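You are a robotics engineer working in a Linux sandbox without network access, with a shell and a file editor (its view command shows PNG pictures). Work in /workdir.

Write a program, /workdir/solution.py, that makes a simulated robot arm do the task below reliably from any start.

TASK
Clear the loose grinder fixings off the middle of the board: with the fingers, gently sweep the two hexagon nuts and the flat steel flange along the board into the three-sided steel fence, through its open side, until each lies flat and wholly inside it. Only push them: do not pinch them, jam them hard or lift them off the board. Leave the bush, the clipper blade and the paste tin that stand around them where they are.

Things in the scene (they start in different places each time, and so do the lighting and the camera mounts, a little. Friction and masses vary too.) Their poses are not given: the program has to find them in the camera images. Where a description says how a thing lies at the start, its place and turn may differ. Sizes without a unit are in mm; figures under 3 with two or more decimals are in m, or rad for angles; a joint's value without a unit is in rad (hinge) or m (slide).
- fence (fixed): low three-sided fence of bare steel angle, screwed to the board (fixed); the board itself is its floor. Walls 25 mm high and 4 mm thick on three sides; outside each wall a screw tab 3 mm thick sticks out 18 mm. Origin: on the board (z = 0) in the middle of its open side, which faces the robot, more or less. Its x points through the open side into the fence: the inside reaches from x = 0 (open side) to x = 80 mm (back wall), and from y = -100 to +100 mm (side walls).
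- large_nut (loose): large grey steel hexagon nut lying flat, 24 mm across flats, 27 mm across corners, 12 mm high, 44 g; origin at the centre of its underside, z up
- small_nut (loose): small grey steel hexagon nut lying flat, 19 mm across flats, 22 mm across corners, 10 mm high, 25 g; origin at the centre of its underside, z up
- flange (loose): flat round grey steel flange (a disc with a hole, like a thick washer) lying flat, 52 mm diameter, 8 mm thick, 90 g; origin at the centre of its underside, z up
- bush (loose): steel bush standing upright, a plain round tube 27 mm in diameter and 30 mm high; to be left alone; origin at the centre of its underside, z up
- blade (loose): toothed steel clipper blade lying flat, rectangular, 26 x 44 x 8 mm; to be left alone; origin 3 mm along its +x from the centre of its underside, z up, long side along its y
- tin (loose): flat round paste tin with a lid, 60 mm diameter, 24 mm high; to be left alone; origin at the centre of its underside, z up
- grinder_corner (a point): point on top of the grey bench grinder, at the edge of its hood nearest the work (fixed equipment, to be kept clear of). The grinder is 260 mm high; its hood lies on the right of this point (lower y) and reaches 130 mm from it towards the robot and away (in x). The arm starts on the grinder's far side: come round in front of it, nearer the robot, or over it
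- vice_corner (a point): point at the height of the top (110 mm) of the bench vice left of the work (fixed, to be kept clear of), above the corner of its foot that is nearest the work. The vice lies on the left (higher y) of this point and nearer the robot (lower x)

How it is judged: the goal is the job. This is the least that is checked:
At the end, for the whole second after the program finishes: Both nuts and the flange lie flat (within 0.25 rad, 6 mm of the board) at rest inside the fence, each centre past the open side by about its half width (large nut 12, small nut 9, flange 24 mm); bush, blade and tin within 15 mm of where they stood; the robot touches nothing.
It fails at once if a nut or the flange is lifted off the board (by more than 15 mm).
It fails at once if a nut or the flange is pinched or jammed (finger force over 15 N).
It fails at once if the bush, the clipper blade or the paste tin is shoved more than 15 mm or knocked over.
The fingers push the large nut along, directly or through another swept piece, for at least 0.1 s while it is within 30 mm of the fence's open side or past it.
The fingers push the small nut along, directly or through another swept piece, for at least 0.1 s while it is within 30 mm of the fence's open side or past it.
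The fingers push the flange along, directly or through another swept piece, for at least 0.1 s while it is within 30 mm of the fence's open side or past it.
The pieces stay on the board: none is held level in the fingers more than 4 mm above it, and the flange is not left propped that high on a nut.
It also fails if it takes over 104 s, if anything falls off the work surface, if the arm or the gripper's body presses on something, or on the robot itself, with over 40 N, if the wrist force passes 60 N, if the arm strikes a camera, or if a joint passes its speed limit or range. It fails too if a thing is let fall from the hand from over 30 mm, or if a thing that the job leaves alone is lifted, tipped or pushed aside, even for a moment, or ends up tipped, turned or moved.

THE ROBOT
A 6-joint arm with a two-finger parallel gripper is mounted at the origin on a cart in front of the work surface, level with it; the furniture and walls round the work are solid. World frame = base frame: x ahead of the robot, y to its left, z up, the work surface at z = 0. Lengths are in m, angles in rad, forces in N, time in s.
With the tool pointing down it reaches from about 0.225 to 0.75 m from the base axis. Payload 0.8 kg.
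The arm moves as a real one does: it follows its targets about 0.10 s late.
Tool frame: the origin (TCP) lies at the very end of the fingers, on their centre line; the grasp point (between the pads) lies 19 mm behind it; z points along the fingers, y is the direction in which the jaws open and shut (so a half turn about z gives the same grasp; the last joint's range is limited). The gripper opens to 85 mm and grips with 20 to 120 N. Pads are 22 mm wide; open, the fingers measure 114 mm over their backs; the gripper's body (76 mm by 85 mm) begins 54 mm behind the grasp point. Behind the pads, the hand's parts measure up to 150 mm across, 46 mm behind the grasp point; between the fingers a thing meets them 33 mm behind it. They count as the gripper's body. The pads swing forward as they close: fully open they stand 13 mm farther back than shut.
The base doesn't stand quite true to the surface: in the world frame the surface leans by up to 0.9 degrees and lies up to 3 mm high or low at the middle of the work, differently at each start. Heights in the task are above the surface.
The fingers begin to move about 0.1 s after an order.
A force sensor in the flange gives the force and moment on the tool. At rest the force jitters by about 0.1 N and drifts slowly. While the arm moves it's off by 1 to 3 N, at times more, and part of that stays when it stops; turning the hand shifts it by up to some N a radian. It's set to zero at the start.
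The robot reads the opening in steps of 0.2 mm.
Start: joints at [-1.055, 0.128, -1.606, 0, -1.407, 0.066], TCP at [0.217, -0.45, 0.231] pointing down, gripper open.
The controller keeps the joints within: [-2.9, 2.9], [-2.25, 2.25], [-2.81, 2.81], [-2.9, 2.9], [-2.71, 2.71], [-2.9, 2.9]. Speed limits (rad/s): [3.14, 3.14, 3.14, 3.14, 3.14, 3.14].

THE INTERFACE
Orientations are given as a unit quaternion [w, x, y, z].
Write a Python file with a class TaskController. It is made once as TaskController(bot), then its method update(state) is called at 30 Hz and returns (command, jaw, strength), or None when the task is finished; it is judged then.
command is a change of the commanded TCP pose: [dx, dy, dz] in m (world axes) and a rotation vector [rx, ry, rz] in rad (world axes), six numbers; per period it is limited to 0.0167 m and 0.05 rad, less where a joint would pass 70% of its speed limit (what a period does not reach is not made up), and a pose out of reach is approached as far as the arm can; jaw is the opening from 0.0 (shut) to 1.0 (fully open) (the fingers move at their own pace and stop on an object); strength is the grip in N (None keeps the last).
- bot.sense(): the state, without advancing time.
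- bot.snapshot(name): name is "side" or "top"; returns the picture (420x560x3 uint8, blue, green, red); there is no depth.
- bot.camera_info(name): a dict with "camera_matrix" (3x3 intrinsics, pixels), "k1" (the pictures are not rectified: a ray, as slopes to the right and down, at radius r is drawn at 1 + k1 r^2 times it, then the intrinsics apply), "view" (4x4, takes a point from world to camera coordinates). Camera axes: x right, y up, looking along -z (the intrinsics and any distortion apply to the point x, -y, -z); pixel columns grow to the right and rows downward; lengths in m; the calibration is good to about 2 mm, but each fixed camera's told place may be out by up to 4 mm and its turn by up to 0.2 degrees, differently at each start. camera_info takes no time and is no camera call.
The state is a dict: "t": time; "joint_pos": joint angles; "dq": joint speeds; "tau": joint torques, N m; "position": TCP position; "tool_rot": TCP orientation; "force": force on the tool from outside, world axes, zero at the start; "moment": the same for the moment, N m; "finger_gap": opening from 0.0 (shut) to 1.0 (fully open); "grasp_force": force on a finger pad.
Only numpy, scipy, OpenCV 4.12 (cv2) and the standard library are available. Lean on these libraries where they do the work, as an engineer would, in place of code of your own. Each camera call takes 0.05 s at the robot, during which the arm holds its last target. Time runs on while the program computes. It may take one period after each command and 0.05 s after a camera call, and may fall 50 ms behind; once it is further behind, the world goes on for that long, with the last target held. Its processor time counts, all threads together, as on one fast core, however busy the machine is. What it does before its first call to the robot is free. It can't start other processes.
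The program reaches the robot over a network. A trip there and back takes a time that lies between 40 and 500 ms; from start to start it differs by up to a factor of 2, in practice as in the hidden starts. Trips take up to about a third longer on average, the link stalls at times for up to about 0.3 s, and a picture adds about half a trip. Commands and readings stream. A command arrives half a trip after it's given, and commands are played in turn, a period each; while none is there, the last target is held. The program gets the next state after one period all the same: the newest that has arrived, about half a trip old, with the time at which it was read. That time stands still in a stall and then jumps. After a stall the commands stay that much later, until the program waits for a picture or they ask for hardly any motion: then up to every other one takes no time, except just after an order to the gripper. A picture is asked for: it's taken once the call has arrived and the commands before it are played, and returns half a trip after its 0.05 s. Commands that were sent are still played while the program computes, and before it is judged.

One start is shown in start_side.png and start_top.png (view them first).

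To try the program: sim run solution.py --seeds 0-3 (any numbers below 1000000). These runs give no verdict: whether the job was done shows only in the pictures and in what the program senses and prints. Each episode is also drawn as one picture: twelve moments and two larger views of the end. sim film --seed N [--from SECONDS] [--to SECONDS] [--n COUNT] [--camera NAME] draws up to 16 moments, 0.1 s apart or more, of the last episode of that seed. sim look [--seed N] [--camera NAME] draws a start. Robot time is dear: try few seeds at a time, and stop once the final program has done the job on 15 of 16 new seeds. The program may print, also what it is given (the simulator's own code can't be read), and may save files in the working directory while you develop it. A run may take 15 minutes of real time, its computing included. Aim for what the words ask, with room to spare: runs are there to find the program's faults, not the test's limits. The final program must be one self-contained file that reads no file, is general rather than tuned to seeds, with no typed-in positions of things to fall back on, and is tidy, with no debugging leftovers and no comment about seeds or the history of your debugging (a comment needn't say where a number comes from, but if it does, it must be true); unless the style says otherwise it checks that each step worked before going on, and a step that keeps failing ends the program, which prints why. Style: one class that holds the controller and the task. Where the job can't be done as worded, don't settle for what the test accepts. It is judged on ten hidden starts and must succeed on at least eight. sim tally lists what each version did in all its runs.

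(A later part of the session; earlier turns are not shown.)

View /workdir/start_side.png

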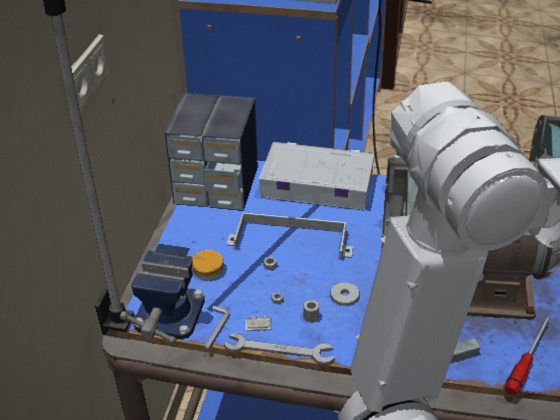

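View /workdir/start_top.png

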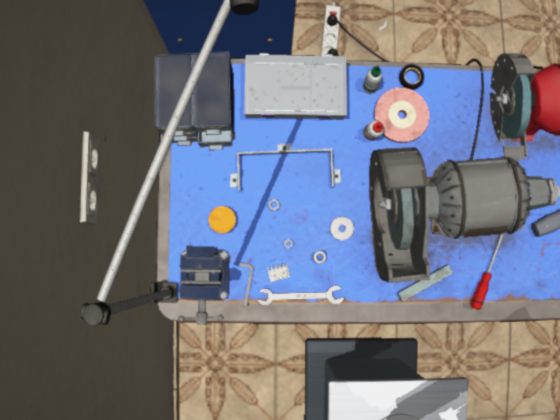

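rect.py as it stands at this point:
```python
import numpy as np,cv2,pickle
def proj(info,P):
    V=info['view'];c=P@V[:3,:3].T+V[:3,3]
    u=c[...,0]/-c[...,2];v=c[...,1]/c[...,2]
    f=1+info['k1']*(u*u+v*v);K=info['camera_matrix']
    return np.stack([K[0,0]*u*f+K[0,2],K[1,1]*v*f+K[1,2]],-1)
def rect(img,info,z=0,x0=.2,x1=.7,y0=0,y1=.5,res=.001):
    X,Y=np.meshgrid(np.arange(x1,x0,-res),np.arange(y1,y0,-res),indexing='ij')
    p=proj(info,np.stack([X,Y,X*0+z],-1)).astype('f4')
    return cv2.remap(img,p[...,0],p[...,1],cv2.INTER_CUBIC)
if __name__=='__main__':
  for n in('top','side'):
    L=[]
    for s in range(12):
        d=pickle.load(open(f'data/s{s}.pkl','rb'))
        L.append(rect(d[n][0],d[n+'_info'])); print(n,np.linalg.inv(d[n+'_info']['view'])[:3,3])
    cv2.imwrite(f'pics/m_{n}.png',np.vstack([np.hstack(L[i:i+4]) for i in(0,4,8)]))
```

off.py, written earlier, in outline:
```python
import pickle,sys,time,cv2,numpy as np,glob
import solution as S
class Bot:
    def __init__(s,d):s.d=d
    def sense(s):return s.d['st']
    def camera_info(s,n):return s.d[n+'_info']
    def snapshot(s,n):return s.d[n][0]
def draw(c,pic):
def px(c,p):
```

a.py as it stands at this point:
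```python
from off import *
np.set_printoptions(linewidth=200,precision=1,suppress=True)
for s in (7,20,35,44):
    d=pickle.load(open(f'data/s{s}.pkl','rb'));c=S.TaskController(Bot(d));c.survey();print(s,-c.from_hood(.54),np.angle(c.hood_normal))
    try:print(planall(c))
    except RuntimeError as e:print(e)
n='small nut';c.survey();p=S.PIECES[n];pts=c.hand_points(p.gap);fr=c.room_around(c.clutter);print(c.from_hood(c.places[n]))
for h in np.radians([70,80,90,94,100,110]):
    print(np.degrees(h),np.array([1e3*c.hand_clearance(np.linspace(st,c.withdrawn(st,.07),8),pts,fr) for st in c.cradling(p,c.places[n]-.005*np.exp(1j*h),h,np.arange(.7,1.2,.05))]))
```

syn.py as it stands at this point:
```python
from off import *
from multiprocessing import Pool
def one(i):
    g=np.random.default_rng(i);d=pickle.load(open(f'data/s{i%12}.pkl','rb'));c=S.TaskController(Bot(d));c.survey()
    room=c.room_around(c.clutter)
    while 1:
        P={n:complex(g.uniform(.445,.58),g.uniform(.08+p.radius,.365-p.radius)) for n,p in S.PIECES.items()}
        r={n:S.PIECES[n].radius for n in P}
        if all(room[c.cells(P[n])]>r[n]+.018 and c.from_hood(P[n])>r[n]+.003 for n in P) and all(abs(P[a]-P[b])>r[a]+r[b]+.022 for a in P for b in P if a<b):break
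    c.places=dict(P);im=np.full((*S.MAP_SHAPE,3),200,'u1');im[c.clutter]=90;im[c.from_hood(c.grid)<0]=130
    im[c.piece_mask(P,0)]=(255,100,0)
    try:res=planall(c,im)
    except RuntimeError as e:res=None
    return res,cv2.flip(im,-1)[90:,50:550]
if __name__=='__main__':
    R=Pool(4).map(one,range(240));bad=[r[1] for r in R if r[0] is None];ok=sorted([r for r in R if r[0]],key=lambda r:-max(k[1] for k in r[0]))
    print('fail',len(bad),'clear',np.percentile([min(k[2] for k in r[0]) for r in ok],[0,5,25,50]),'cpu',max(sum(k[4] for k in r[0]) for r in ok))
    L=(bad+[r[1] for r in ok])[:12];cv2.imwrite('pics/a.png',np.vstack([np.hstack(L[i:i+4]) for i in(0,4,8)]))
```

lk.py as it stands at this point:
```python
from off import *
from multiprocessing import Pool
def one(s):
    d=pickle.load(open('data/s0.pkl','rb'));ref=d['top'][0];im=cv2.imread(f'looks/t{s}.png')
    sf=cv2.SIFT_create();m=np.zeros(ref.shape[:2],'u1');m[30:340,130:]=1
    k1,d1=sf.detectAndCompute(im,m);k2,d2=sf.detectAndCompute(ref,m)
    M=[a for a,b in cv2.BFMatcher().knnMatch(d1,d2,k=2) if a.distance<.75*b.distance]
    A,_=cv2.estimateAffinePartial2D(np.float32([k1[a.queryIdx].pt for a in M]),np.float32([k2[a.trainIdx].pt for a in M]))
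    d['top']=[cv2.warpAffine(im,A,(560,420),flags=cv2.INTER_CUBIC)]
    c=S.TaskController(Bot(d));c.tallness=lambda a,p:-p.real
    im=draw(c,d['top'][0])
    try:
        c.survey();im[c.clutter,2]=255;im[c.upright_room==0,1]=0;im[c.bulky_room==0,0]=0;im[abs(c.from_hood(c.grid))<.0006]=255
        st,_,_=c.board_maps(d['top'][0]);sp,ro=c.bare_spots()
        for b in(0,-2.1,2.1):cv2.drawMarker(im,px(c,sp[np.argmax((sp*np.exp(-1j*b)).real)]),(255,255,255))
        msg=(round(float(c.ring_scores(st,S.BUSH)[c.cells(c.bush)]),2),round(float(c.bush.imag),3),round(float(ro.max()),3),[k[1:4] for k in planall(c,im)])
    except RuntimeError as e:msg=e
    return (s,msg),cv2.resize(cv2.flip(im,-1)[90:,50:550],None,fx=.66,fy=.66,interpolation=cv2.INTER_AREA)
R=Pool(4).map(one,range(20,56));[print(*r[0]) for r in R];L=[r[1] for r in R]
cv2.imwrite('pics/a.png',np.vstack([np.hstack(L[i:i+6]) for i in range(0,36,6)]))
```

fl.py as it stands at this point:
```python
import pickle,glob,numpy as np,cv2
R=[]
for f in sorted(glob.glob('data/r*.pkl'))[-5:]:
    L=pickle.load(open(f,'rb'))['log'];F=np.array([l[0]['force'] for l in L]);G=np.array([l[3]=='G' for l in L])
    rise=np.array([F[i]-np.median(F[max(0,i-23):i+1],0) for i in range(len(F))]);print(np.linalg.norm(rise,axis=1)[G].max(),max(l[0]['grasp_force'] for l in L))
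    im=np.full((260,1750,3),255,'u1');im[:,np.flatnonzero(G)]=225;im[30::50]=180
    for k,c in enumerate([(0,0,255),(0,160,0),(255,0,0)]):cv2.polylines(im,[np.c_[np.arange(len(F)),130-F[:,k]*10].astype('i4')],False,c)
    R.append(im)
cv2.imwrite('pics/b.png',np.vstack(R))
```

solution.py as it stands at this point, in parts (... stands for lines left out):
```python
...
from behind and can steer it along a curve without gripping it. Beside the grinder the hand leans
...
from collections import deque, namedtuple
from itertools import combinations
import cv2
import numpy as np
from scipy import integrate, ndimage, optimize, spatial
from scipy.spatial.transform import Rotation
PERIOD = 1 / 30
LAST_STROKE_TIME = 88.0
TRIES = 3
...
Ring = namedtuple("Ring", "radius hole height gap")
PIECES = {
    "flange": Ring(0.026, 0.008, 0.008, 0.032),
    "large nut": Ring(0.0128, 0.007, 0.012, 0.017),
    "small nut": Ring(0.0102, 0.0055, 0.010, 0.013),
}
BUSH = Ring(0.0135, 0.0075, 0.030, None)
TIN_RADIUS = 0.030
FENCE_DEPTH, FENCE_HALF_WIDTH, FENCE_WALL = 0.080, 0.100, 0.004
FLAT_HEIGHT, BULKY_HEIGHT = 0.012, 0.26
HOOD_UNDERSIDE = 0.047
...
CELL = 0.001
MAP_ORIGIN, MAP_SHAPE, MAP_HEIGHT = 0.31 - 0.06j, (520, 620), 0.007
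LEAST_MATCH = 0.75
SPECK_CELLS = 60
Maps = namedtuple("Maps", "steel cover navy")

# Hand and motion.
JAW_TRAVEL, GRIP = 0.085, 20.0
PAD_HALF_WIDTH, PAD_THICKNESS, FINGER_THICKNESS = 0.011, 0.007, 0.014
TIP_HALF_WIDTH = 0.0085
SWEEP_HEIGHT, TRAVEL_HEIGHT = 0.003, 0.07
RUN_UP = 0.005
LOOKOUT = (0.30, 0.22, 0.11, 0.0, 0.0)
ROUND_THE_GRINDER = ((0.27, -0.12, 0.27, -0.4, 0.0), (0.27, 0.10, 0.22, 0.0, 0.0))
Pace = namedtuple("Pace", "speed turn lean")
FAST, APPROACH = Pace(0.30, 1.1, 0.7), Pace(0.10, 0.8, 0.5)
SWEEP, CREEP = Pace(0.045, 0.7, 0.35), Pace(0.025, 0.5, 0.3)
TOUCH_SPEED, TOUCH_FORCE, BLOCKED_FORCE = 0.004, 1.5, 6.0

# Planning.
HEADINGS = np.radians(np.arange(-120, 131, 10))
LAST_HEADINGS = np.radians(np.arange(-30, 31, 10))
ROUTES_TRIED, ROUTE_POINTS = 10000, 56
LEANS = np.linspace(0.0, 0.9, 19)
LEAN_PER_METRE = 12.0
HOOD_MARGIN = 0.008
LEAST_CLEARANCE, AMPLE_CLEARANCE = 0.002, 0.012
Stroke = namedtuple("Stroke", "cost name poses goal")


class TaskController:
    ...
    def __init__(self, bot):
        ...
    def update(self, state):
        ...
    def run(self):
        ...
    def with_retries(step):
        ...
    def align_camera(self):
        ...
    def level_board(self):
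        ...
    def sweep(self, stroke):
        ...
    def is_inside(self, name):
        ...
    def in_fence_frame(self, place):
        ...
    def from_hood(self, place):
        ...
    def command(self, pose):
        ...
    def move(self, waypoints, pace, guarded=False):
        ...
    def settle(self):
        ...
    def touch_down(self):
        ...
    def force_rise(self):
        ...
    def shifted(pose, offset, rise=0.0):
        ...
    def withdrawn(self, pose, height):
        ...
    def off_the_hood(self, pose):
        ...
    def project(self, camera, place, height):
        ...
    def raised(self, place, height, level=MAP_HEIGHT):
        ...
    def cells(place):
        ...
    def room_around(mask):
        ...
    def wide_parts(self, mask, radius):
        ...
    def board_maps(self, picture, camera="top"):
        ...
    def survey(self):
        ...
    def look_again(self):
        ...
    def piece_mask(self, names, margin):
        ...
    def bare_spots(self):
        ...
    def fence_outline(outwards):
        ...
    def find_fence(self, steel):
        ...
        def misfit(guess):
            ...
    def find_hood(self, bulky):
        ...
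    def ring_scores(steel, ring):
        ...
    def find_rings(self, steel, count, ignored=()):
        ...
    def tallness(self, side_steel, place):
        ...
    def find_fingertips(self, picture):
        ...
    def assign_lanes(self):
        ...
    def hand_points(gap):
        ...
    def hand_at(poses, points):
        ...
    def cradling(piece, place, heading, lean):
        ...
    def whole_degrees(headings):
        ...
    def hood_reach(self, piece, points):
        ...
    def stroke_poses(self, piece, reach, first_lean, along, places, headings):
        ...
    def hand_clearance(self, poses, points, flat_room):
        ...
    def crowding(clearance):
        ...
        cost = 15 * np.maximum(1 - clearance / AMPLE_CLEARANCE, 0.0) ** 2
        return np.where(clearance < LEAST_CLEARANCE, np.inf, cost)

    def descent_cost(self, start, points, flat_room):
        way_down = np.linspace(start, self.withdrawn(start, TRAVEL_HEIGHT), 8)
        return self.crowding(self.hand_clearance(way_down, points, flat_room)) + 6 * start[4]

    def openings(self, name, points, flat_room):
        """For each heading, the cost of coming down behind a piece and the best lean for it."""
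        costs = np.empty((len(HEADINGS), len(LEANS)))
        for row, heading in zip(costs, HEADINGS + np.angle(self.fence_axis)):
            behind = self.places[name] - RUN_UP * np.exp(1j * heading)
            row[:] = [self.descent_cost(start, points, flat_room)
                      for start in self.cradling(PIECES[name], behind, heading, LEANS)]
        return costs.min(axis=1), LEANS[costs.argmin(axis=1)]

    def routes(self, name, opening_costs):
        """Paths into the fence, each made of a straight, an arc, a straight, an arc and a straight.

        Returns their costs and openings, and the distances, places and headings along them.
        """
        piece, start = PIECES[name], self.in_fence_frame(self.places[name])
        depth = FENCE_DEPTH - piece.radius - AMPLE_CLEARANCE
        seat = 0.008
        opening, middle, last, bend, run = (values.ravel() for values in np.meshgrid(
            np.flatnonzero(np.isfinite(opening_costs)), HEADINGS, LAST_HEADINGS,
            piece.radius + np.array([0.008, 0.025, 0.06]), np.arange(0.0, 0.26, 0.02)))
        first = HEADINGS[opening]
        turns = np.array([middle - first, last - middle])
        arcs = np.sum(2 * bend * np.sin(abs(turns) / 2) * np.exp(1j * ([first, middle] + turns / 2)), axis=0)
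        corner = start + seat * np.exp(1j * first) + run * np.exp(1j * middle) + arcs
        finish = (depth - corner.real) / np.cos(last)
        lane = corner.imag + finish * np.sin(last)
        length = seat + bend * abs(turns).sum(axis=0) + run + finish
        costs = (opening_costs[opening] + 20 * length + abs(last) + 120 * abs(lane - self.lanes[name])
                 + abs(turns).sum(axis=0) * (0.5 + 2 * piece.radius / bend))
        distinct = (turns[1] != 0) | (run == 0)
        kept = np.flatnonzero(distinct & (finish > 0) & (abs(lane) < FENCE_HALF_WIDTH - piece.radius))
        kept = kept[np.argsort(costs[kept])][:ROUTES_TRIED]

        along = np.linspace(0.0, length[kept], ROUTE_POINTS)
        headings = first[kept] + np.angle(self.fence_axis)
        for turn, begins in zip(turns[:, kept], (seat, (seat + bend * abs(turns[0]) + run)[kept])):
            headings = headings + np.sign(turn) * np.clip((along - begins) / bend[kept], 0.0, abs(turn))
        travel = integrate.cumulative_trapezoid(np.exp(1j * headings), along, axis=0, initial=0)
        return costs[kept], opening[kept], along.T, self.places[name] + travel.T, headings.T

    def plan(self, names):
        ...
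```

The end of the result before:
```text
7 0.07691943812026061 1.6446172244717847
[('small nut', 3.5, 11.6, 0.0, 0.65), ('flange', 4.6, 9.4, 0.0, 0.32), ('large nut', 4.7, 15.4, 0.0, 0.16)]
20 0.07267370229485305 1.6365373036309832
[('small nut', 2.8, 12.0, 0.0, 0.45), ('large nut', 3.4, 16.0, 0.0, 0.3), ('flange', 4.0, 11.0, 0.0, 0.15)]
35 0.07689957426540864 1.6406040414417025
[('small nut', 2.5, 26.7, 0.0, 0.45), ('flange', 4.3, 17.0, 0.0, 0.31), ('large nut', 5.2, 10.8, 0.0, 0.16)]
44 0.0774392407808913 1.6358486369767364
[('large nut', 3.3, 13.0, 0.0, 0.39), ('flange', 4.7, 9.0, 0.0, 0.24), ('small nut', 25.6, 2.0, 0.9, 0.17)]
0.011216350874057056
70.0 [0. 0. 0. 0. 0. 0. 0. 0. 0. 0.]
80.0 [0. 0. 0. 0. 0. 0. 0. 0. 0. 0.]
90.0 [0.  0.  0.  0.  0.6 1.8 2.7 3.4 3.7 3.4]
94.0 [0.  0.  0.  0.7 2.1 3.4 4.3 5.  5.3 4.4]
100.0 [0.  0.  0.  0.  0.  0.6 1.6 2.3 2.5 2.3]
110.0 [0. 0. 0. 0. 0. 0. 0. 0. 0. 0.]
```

```bash
cd /workdir; cat > kin.py <<'E'
import pickle,glob,cv2,numpy as np
from rect import proj
from scipy.spatial.transform import Rotation as R
from scipy.optimize import least_squares as ls
def fk(q,p):
    E=lambda a,v:R.from_euler(a,v).as_matrix()
    r=E('z',q[0]);o=r@[p[6],p[4],p[0]];r=r@E('y',q[1]);o=o+r@[0,0,p[1]];r=r@E('y',-q[2]);o=o+r@[p[7],0,p[2]];r=r@E('z',q[3]);ax=r[:,1];w=o+ax*p[5];r=r@E('y',-q[4])@E('z',q[5])
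    return w+r[:,2]*p[3],r,w,ax
d=pickle.load(open('data/probe2.pkl','rb'));L=[l[0] for l in d['log'][::20]]
f=ls(lambda p:np.concatenate([fk(l['joint_pos'],p)[0]-l['position'] for l in L]),[.2,.4,.4,.3,0,0,0,0]);P=f.x
if __name__=='__main__':
  print(P.round(4),abs(f.fun).max(),(fk(L[5]['joint_pos'],P)[1].T@R.from_quat(np.roll(L[5]['tool_rot'],-1)).as_matrix()).round(2))
  d1=pickle.load(open('data/probe.pkl','rb'));O=[]
  for D,i,k,n in((d,1,1,'top'),(d,2,1,'top'),(d1,6,1,'top'),(d1,8,2,'side')):
    im=cv2.resize(D['pics'][i][k],None,fx=3,fy=3);_,r,w,ax=fk(D['pics'][i][0]['joint_pos'],P);print(w,ax);u=r[:,2];v=np.cross(ax,u);t=np.linspace(0,6.3,40)[:,None]
    for s in(0,.05,.1):cv2.polylines(im,[(proj(D[n+'_info'],w+ax*s+.032*(u*np.cos(t)+v*np.sin(t)))*3+1).astype('i4')],False,(0,0,255))
    O.append(im[300:1000,500:1000])
  cv2.imwrite('pics/a.png',np.hstack(O))
E
python3 kin.py
```

View /workdir/pics/a.png

```text
[ 0.2472  0.3646  0.4585  0.3027  0.0109 -0.0437 -0.      0.    ] 6.241396288686474e-11 [[-1. -0.  0.]
 [ 0. -1. -0.]
 [ 0. -0.  1.]]
[0.52228907 0.29637736 0.2244815 ] [-0.78092426  0.37730297 -0.49779491]
[0.44481517 0.26107319 0.2550275 ] [-0.79755788  0.43508462 -0.417855  ]
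[0.47978253 0.25966464 0.32332844] [-5.28350874e-01  8.49025951e-01 -5.37502131e-04]
[0.27987785 0.1995702  0.42337996] [-6.55884192e-01  7.54861330e-01 -5.46751199e-04]
```

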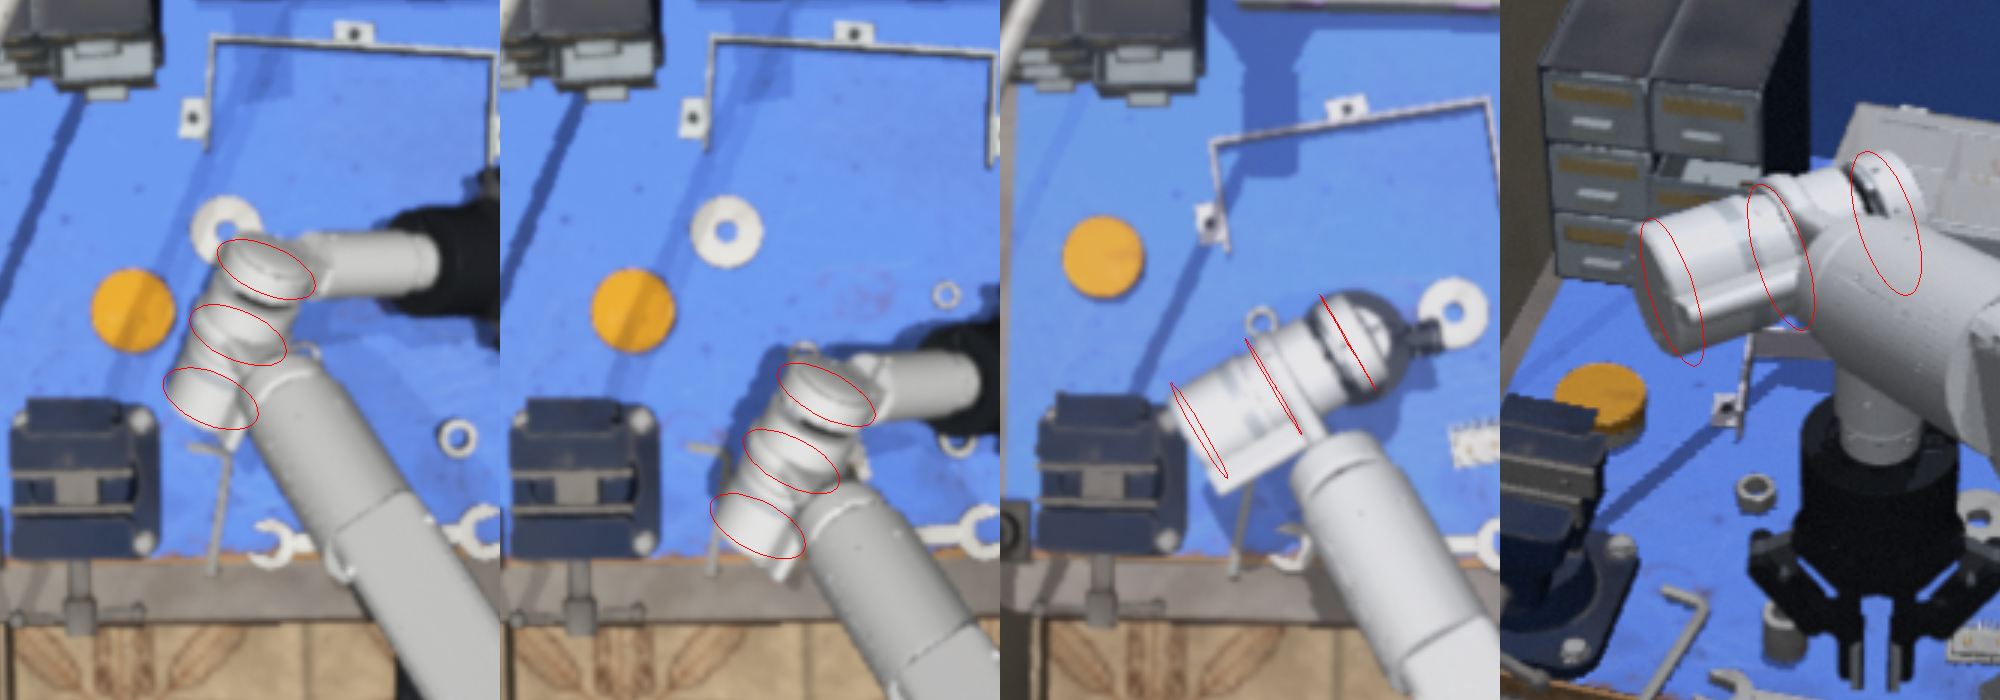

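```bash
cd /workdir; cat > a.py <<'E'
from kin import *
from off import *
def ik(p,q):
    T=R.from_euler('ZYX',[p[3],p[4],np.pi]).as_matrix()@np.diag([-1,-1,1])
    def e(q):
        o,r,_,_=fk(q,P);return np.r_[o-p[:3],R.from_matrix(r.T@T).as_rotvec()*.3]
    return ls(e,q,method='lm').x
def clr(q):
    _,r,w,ax=fk(q,P);u=r[:,2];v=np.cross(ax,u);t=np.linspace(0,6.3,40)[:,None]
    X=np.vstack([w+ax*s+.034*(u*np.cos(t)+v*np.sin(t)) for s in(0,.05,.106)])
    return np.linalg.norm(np.maximum(np.maximum([.30,.38,-1]-X,X-[.45,.6,.11]),0),axis=1).min()
c=S.TaskController(Bot(pickle.load(open('data/s44.pkl','rb'))))
for lean in(.9,1.,1.05):
  for x in(.43,.48,.55):
    q=np.array([.55,.7,-1.6,-.7,-1.3,-.7]);st=c.cradling(S.PIECES['small nut'],x+.085j,1.64,lean);o=[]
    for p in np.linspace(st,c.withdrawn(st,.07),6):q=ik(p,q);o.append(round(clr(q)*1e3))
    print(lean,x,o,q.round(2))
for p in([.47,.36,.005,-1.6,.4],[.52,.38,.005,-2.2,.3],[.55,.07,.01,2.3,.9],[.68,.32,.07,0,0],[.68,.32,.07,-.5,.2]):
    q=np.array([.7,-.2,-2.2,0,-1.17,.7])
    for a in np.linspace(S.LOOKOUT,p,10):q=ik(a,q)
    print(p,q.round(2),round(clr(q)*1e3),np.linalg.norm(fk(q,P)[0]-p[:3]).round(4))
E
python3 a.py
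```

```text
0.9 0.43 [42, 40, 43, 50, 60, 71] [ 0.78  0.58 -1.74 -0.64 -1.52 -0.59]
0.9 0.48 [38, 35, 38, 45, 56, 68] [ 0.72  0.66 -1.61 -0.67 -1.53 -0.65]
0.9 0.55 [37, 37, 38, 44, 53, 65] [ 0.65  0.79 -1.41 -0.72 -1.55 -0.75]
1.0 0.43 [21, 13, 14, 24, 35, 46] [ 0.82  0.67 -1.67 -0.66 -1.61 -0.55]
1.0 0.48 [16, 8, 10, 20, 31, 42] [ 0.76  0.75 -1.55 -0.71 -1.62 -0.62]
1.0 0.55 [15, 17, 16, 18, 28, 39] [ 0.68  0.87 -1.34 -0.76 -1.64 -0.72]
1.05 0.43 [13, 1, 1, 11, 22, 33] [ 0.84  0.71 -1.63 -0.67 -1.65 -0.54]
1.05 0.48 [9, 0, 0, 6, 18, 29] [ 0.78  0.79 -1.51 -0.72 -1.66 -0.6 ]
1.05 0.55 [5, 9, 12, 7, 15, 25] [ 0.7   0.91 -1.3  -0.78 -1.69 -0.71]
[0.47, 0.36, 0.005, -1.6, 0.4] [ 0.53  0.48 -1.73  0.49 -0.78  1.81] 180 0.0
[0.52, 0.38, 0.005, -2.2, 0.3] [ 0.64  0.53 -1.64  0.14 -0.68  2.74] 158 0.0
[0.55, 0.07, 0.01, 2.3, 0.9] [ 0.56  0.52 -2.05 -1.29 -0.94 -0.72] 122 0.0
[0.68, 0.32, 0.07, 0, 0] [ 0.48  0.97 -0.79 -0.   -1.39  0.48] 286 0.0
[0.68, 0.32, 0.07, -0.5, 0.2] [ 0.42  1.14 -0.49  0.16 -1.63  0.92] 331 0.0
```

```bash
cd /workdir; python3 - <<'E'
s=open('solution.py').read()
def r(a,b):
    global s
    assert s.count(a)==1,a
    s=s.replace(a,b)
r("""HEADINGS = np.radians(np.arange(-120, 131, 10))
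LAST_HEADINGS = np.radians(np.arange(-30, 31, 10))
""","""HEADING_STEP, MOST_ASKEW_ENTRY = np.radians(10), np.radians(35)
""")
r("LEANS = np.linspace(0.0, 0.9, 19)\n","LEANS = np.linspace(0.0, 0.95, 20)     # a greater lean brings the wrist close to the vice\n")
r('''    def openings(''','''    def headings(self):
        """Headings to choose from, in the fence's frame; one points squarely away from the hood."""
        return HEADING_STEP * np.arange(-11, 14) + np.angle(self.hood_normal / self.fence_axis) % HEADING_STEP

    def openings(''')
r('''        costs = np.empty((len(HEADINGS), len(LEANS)))
        for row, heading in zip(costs, HEADINGS + np.angle(self.fence_axis)):''','''        headings = self.headings() + np.angle(self.fence_axis)
        costs = np.empty((len(headings), len(LEANS)))
        for row, heading in zip(costs, headings):''')
r("        seat = 0.008\n","        choices = self.headings()\n")
r("HEADINGS, LAST_HEADINGS,","choices, choices[abs(choices) < MOST_ASKEW_ENTRY],");r("HEADINGS[opening]","choices[opening]")
import re
s=re.sub(r'\bseat\b','SEATING',s)
r("RUN_UP = 0.005\n","RUN_UP, SEATING = 0.005, 0.008         # straight travel before and after the pads meet a piece\n")
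open('solution.py','w').write(s)
E
OMP_NUM_THREADS=1 python3 syn.py;  OMP_NUM_THREADS=1 python3 lk.py | grep -E "^(20|44)|[a-z]"; cat solution.py tail.py > dev.py; for s in 44 20 23; do sim run dev.py --seeds $s; done; python3 fl.py
```

View /workdir/pics/a.png

```text
fail 4 clear [ 2.     5.575  8.6   10.35 ] cpu 2.54
20 (0.98, 0.266, 0.067, [(3.1, 13.0, 0.0), (3.3, 15.7, 0.0), (4.6, 13.0, 0.0)])
44 (0.96, 0.199, 0.077, [(3.1, 13.0, 0.0), (4.9, 13.0, 0.0), (21.9, 3.6, 0.95)])
seed 44: ran (58.08 s, 1.26 s of it while the program computed)
  peaks (forces smoothed over 0.04 s; joint_speed as a share of its limit): {'wrist_N': 13.56, 'joint_speed': 0.41}
  printed:
    t 22.4 large nut cost 3.2 lean 0.00 head -0.28..-0.11
       h 2.5..3.1 Fptp [1.9 1.9 1.5] pad 0.06
       miss (0.5+0.5j)
    The large nut ended 1 mm from its goal.
    t 31.4 flange cost 4.8 lean 0.00 head 0.24..-0.11
       h 2.5..3.0 Fptp [1.8 2.3 1.7] pad 0.10
       miss (-1.1+0.7j)
    The flange ended 1 mm from its goal.
    t 41.9 small nut cost 21.8 lean 0.95 head 1.64..-0.11
       h 2.1..3.6 Fptp [2.8 2.8 2.5] pad 0.18
       miss (-0.2-0.2j)
    The small nut ended 0 mm from its goal.
    Done: both nuts and the flange lie inside the fence.
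    (0.0035+0j) [ 0.00738943 -0.01274333 -0.00106956]
seed 44 drawn, picture: /workdir/pics/film_23_44.png
1 run
seed 20: ran (51.64 s, 1.38 s of it while the program computed)
  peaks (forces smoothed over 0.04 s; joint_speed as a share of its limit): {'wrist_N': 10.47, 'joint_speed': 0.46}
  printed:
    t 20.4 small nut cost 2.9 lean 0.00 head 0.24..0.07
       h 2.5..3.1 Fptp [1.8 2.2 1.8] pad 0.03
       miss (0.8-0.4j)
    The small nut ended 1 mm from its goal.
    t 30.1 large nut cost 3.3 lean 0.00 head 0.76..0.24
       h 2.4..3.0 Fptp [2.7 2.9 1.7] pad 0.10
       miss (1.3+1.2j)
    The large nut ended 2 mm from its goal.
    t 39.6 flange cost 4.3 lean 0.00 head 0.24..-0.11
       h 2.5..3.0 Fptp [1.9 4.5 2.1] pad 0.14
       miss (0.6-0.1j)
    The flange ended 1 mm from its goal.
    Done: both nuts and the flange lie inside the fence.
    (-0.003-0.005j) [ 0.00823021 -0.009547   -0.00017017]
seed 20 drawn, picture: /workdir/pics/film_24_20.png
1 run
seed 23: ran (53.58 s, 1.6 s of it while the program computed)
  peaks (forces smoothed over 0.04 s; joint_speed as a share of its limit): {'wrist_N': 11.09, 'joint_speed': 0.35}
  printed:
    t 19.6 large nut cost 3.1 lean 0.00 head -0.10..0.08
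       h 2.5..3.0 Fptp [2.4 1.5 1.5] pad 0.09
       miss (0.6-0.1j)
    The large nut ended 1 mm from its goal.
    t 29.0 flange cost 4.1 lean 0.00 head -0.62..-0.45
       h 2.5..3.1 Fptp [2.1 2.4 1.8] pad 0.13
       miss (0.6+1j)
    The flange ended 1 mm from its goal.
    t 39.3 small nut cost 9.9 lean 0.20 head -0.62..0.08
       h 2.2..3.7 Fptp [5.9 5.  1.8] pad 0.10
       miss (0.7+0.8j)
    The small nut ended 1 mm from its goal.
    Done: both nuts and the flange lie inside the fence.
    (0.0005-0.0025j) [ 0.00448096 -0.00806117  0.00326669]
seed 23 drawn, picture: /workdir/pics/film_25_23.png
1 run
1.6226959758339499 6.152359787374735
2.1181875721139884 6.802767091139685
1.9284085956182966 6.773809832520783
1.985360051602392 5.23679100908339
2.6939914639093048 5.518546404382505
```

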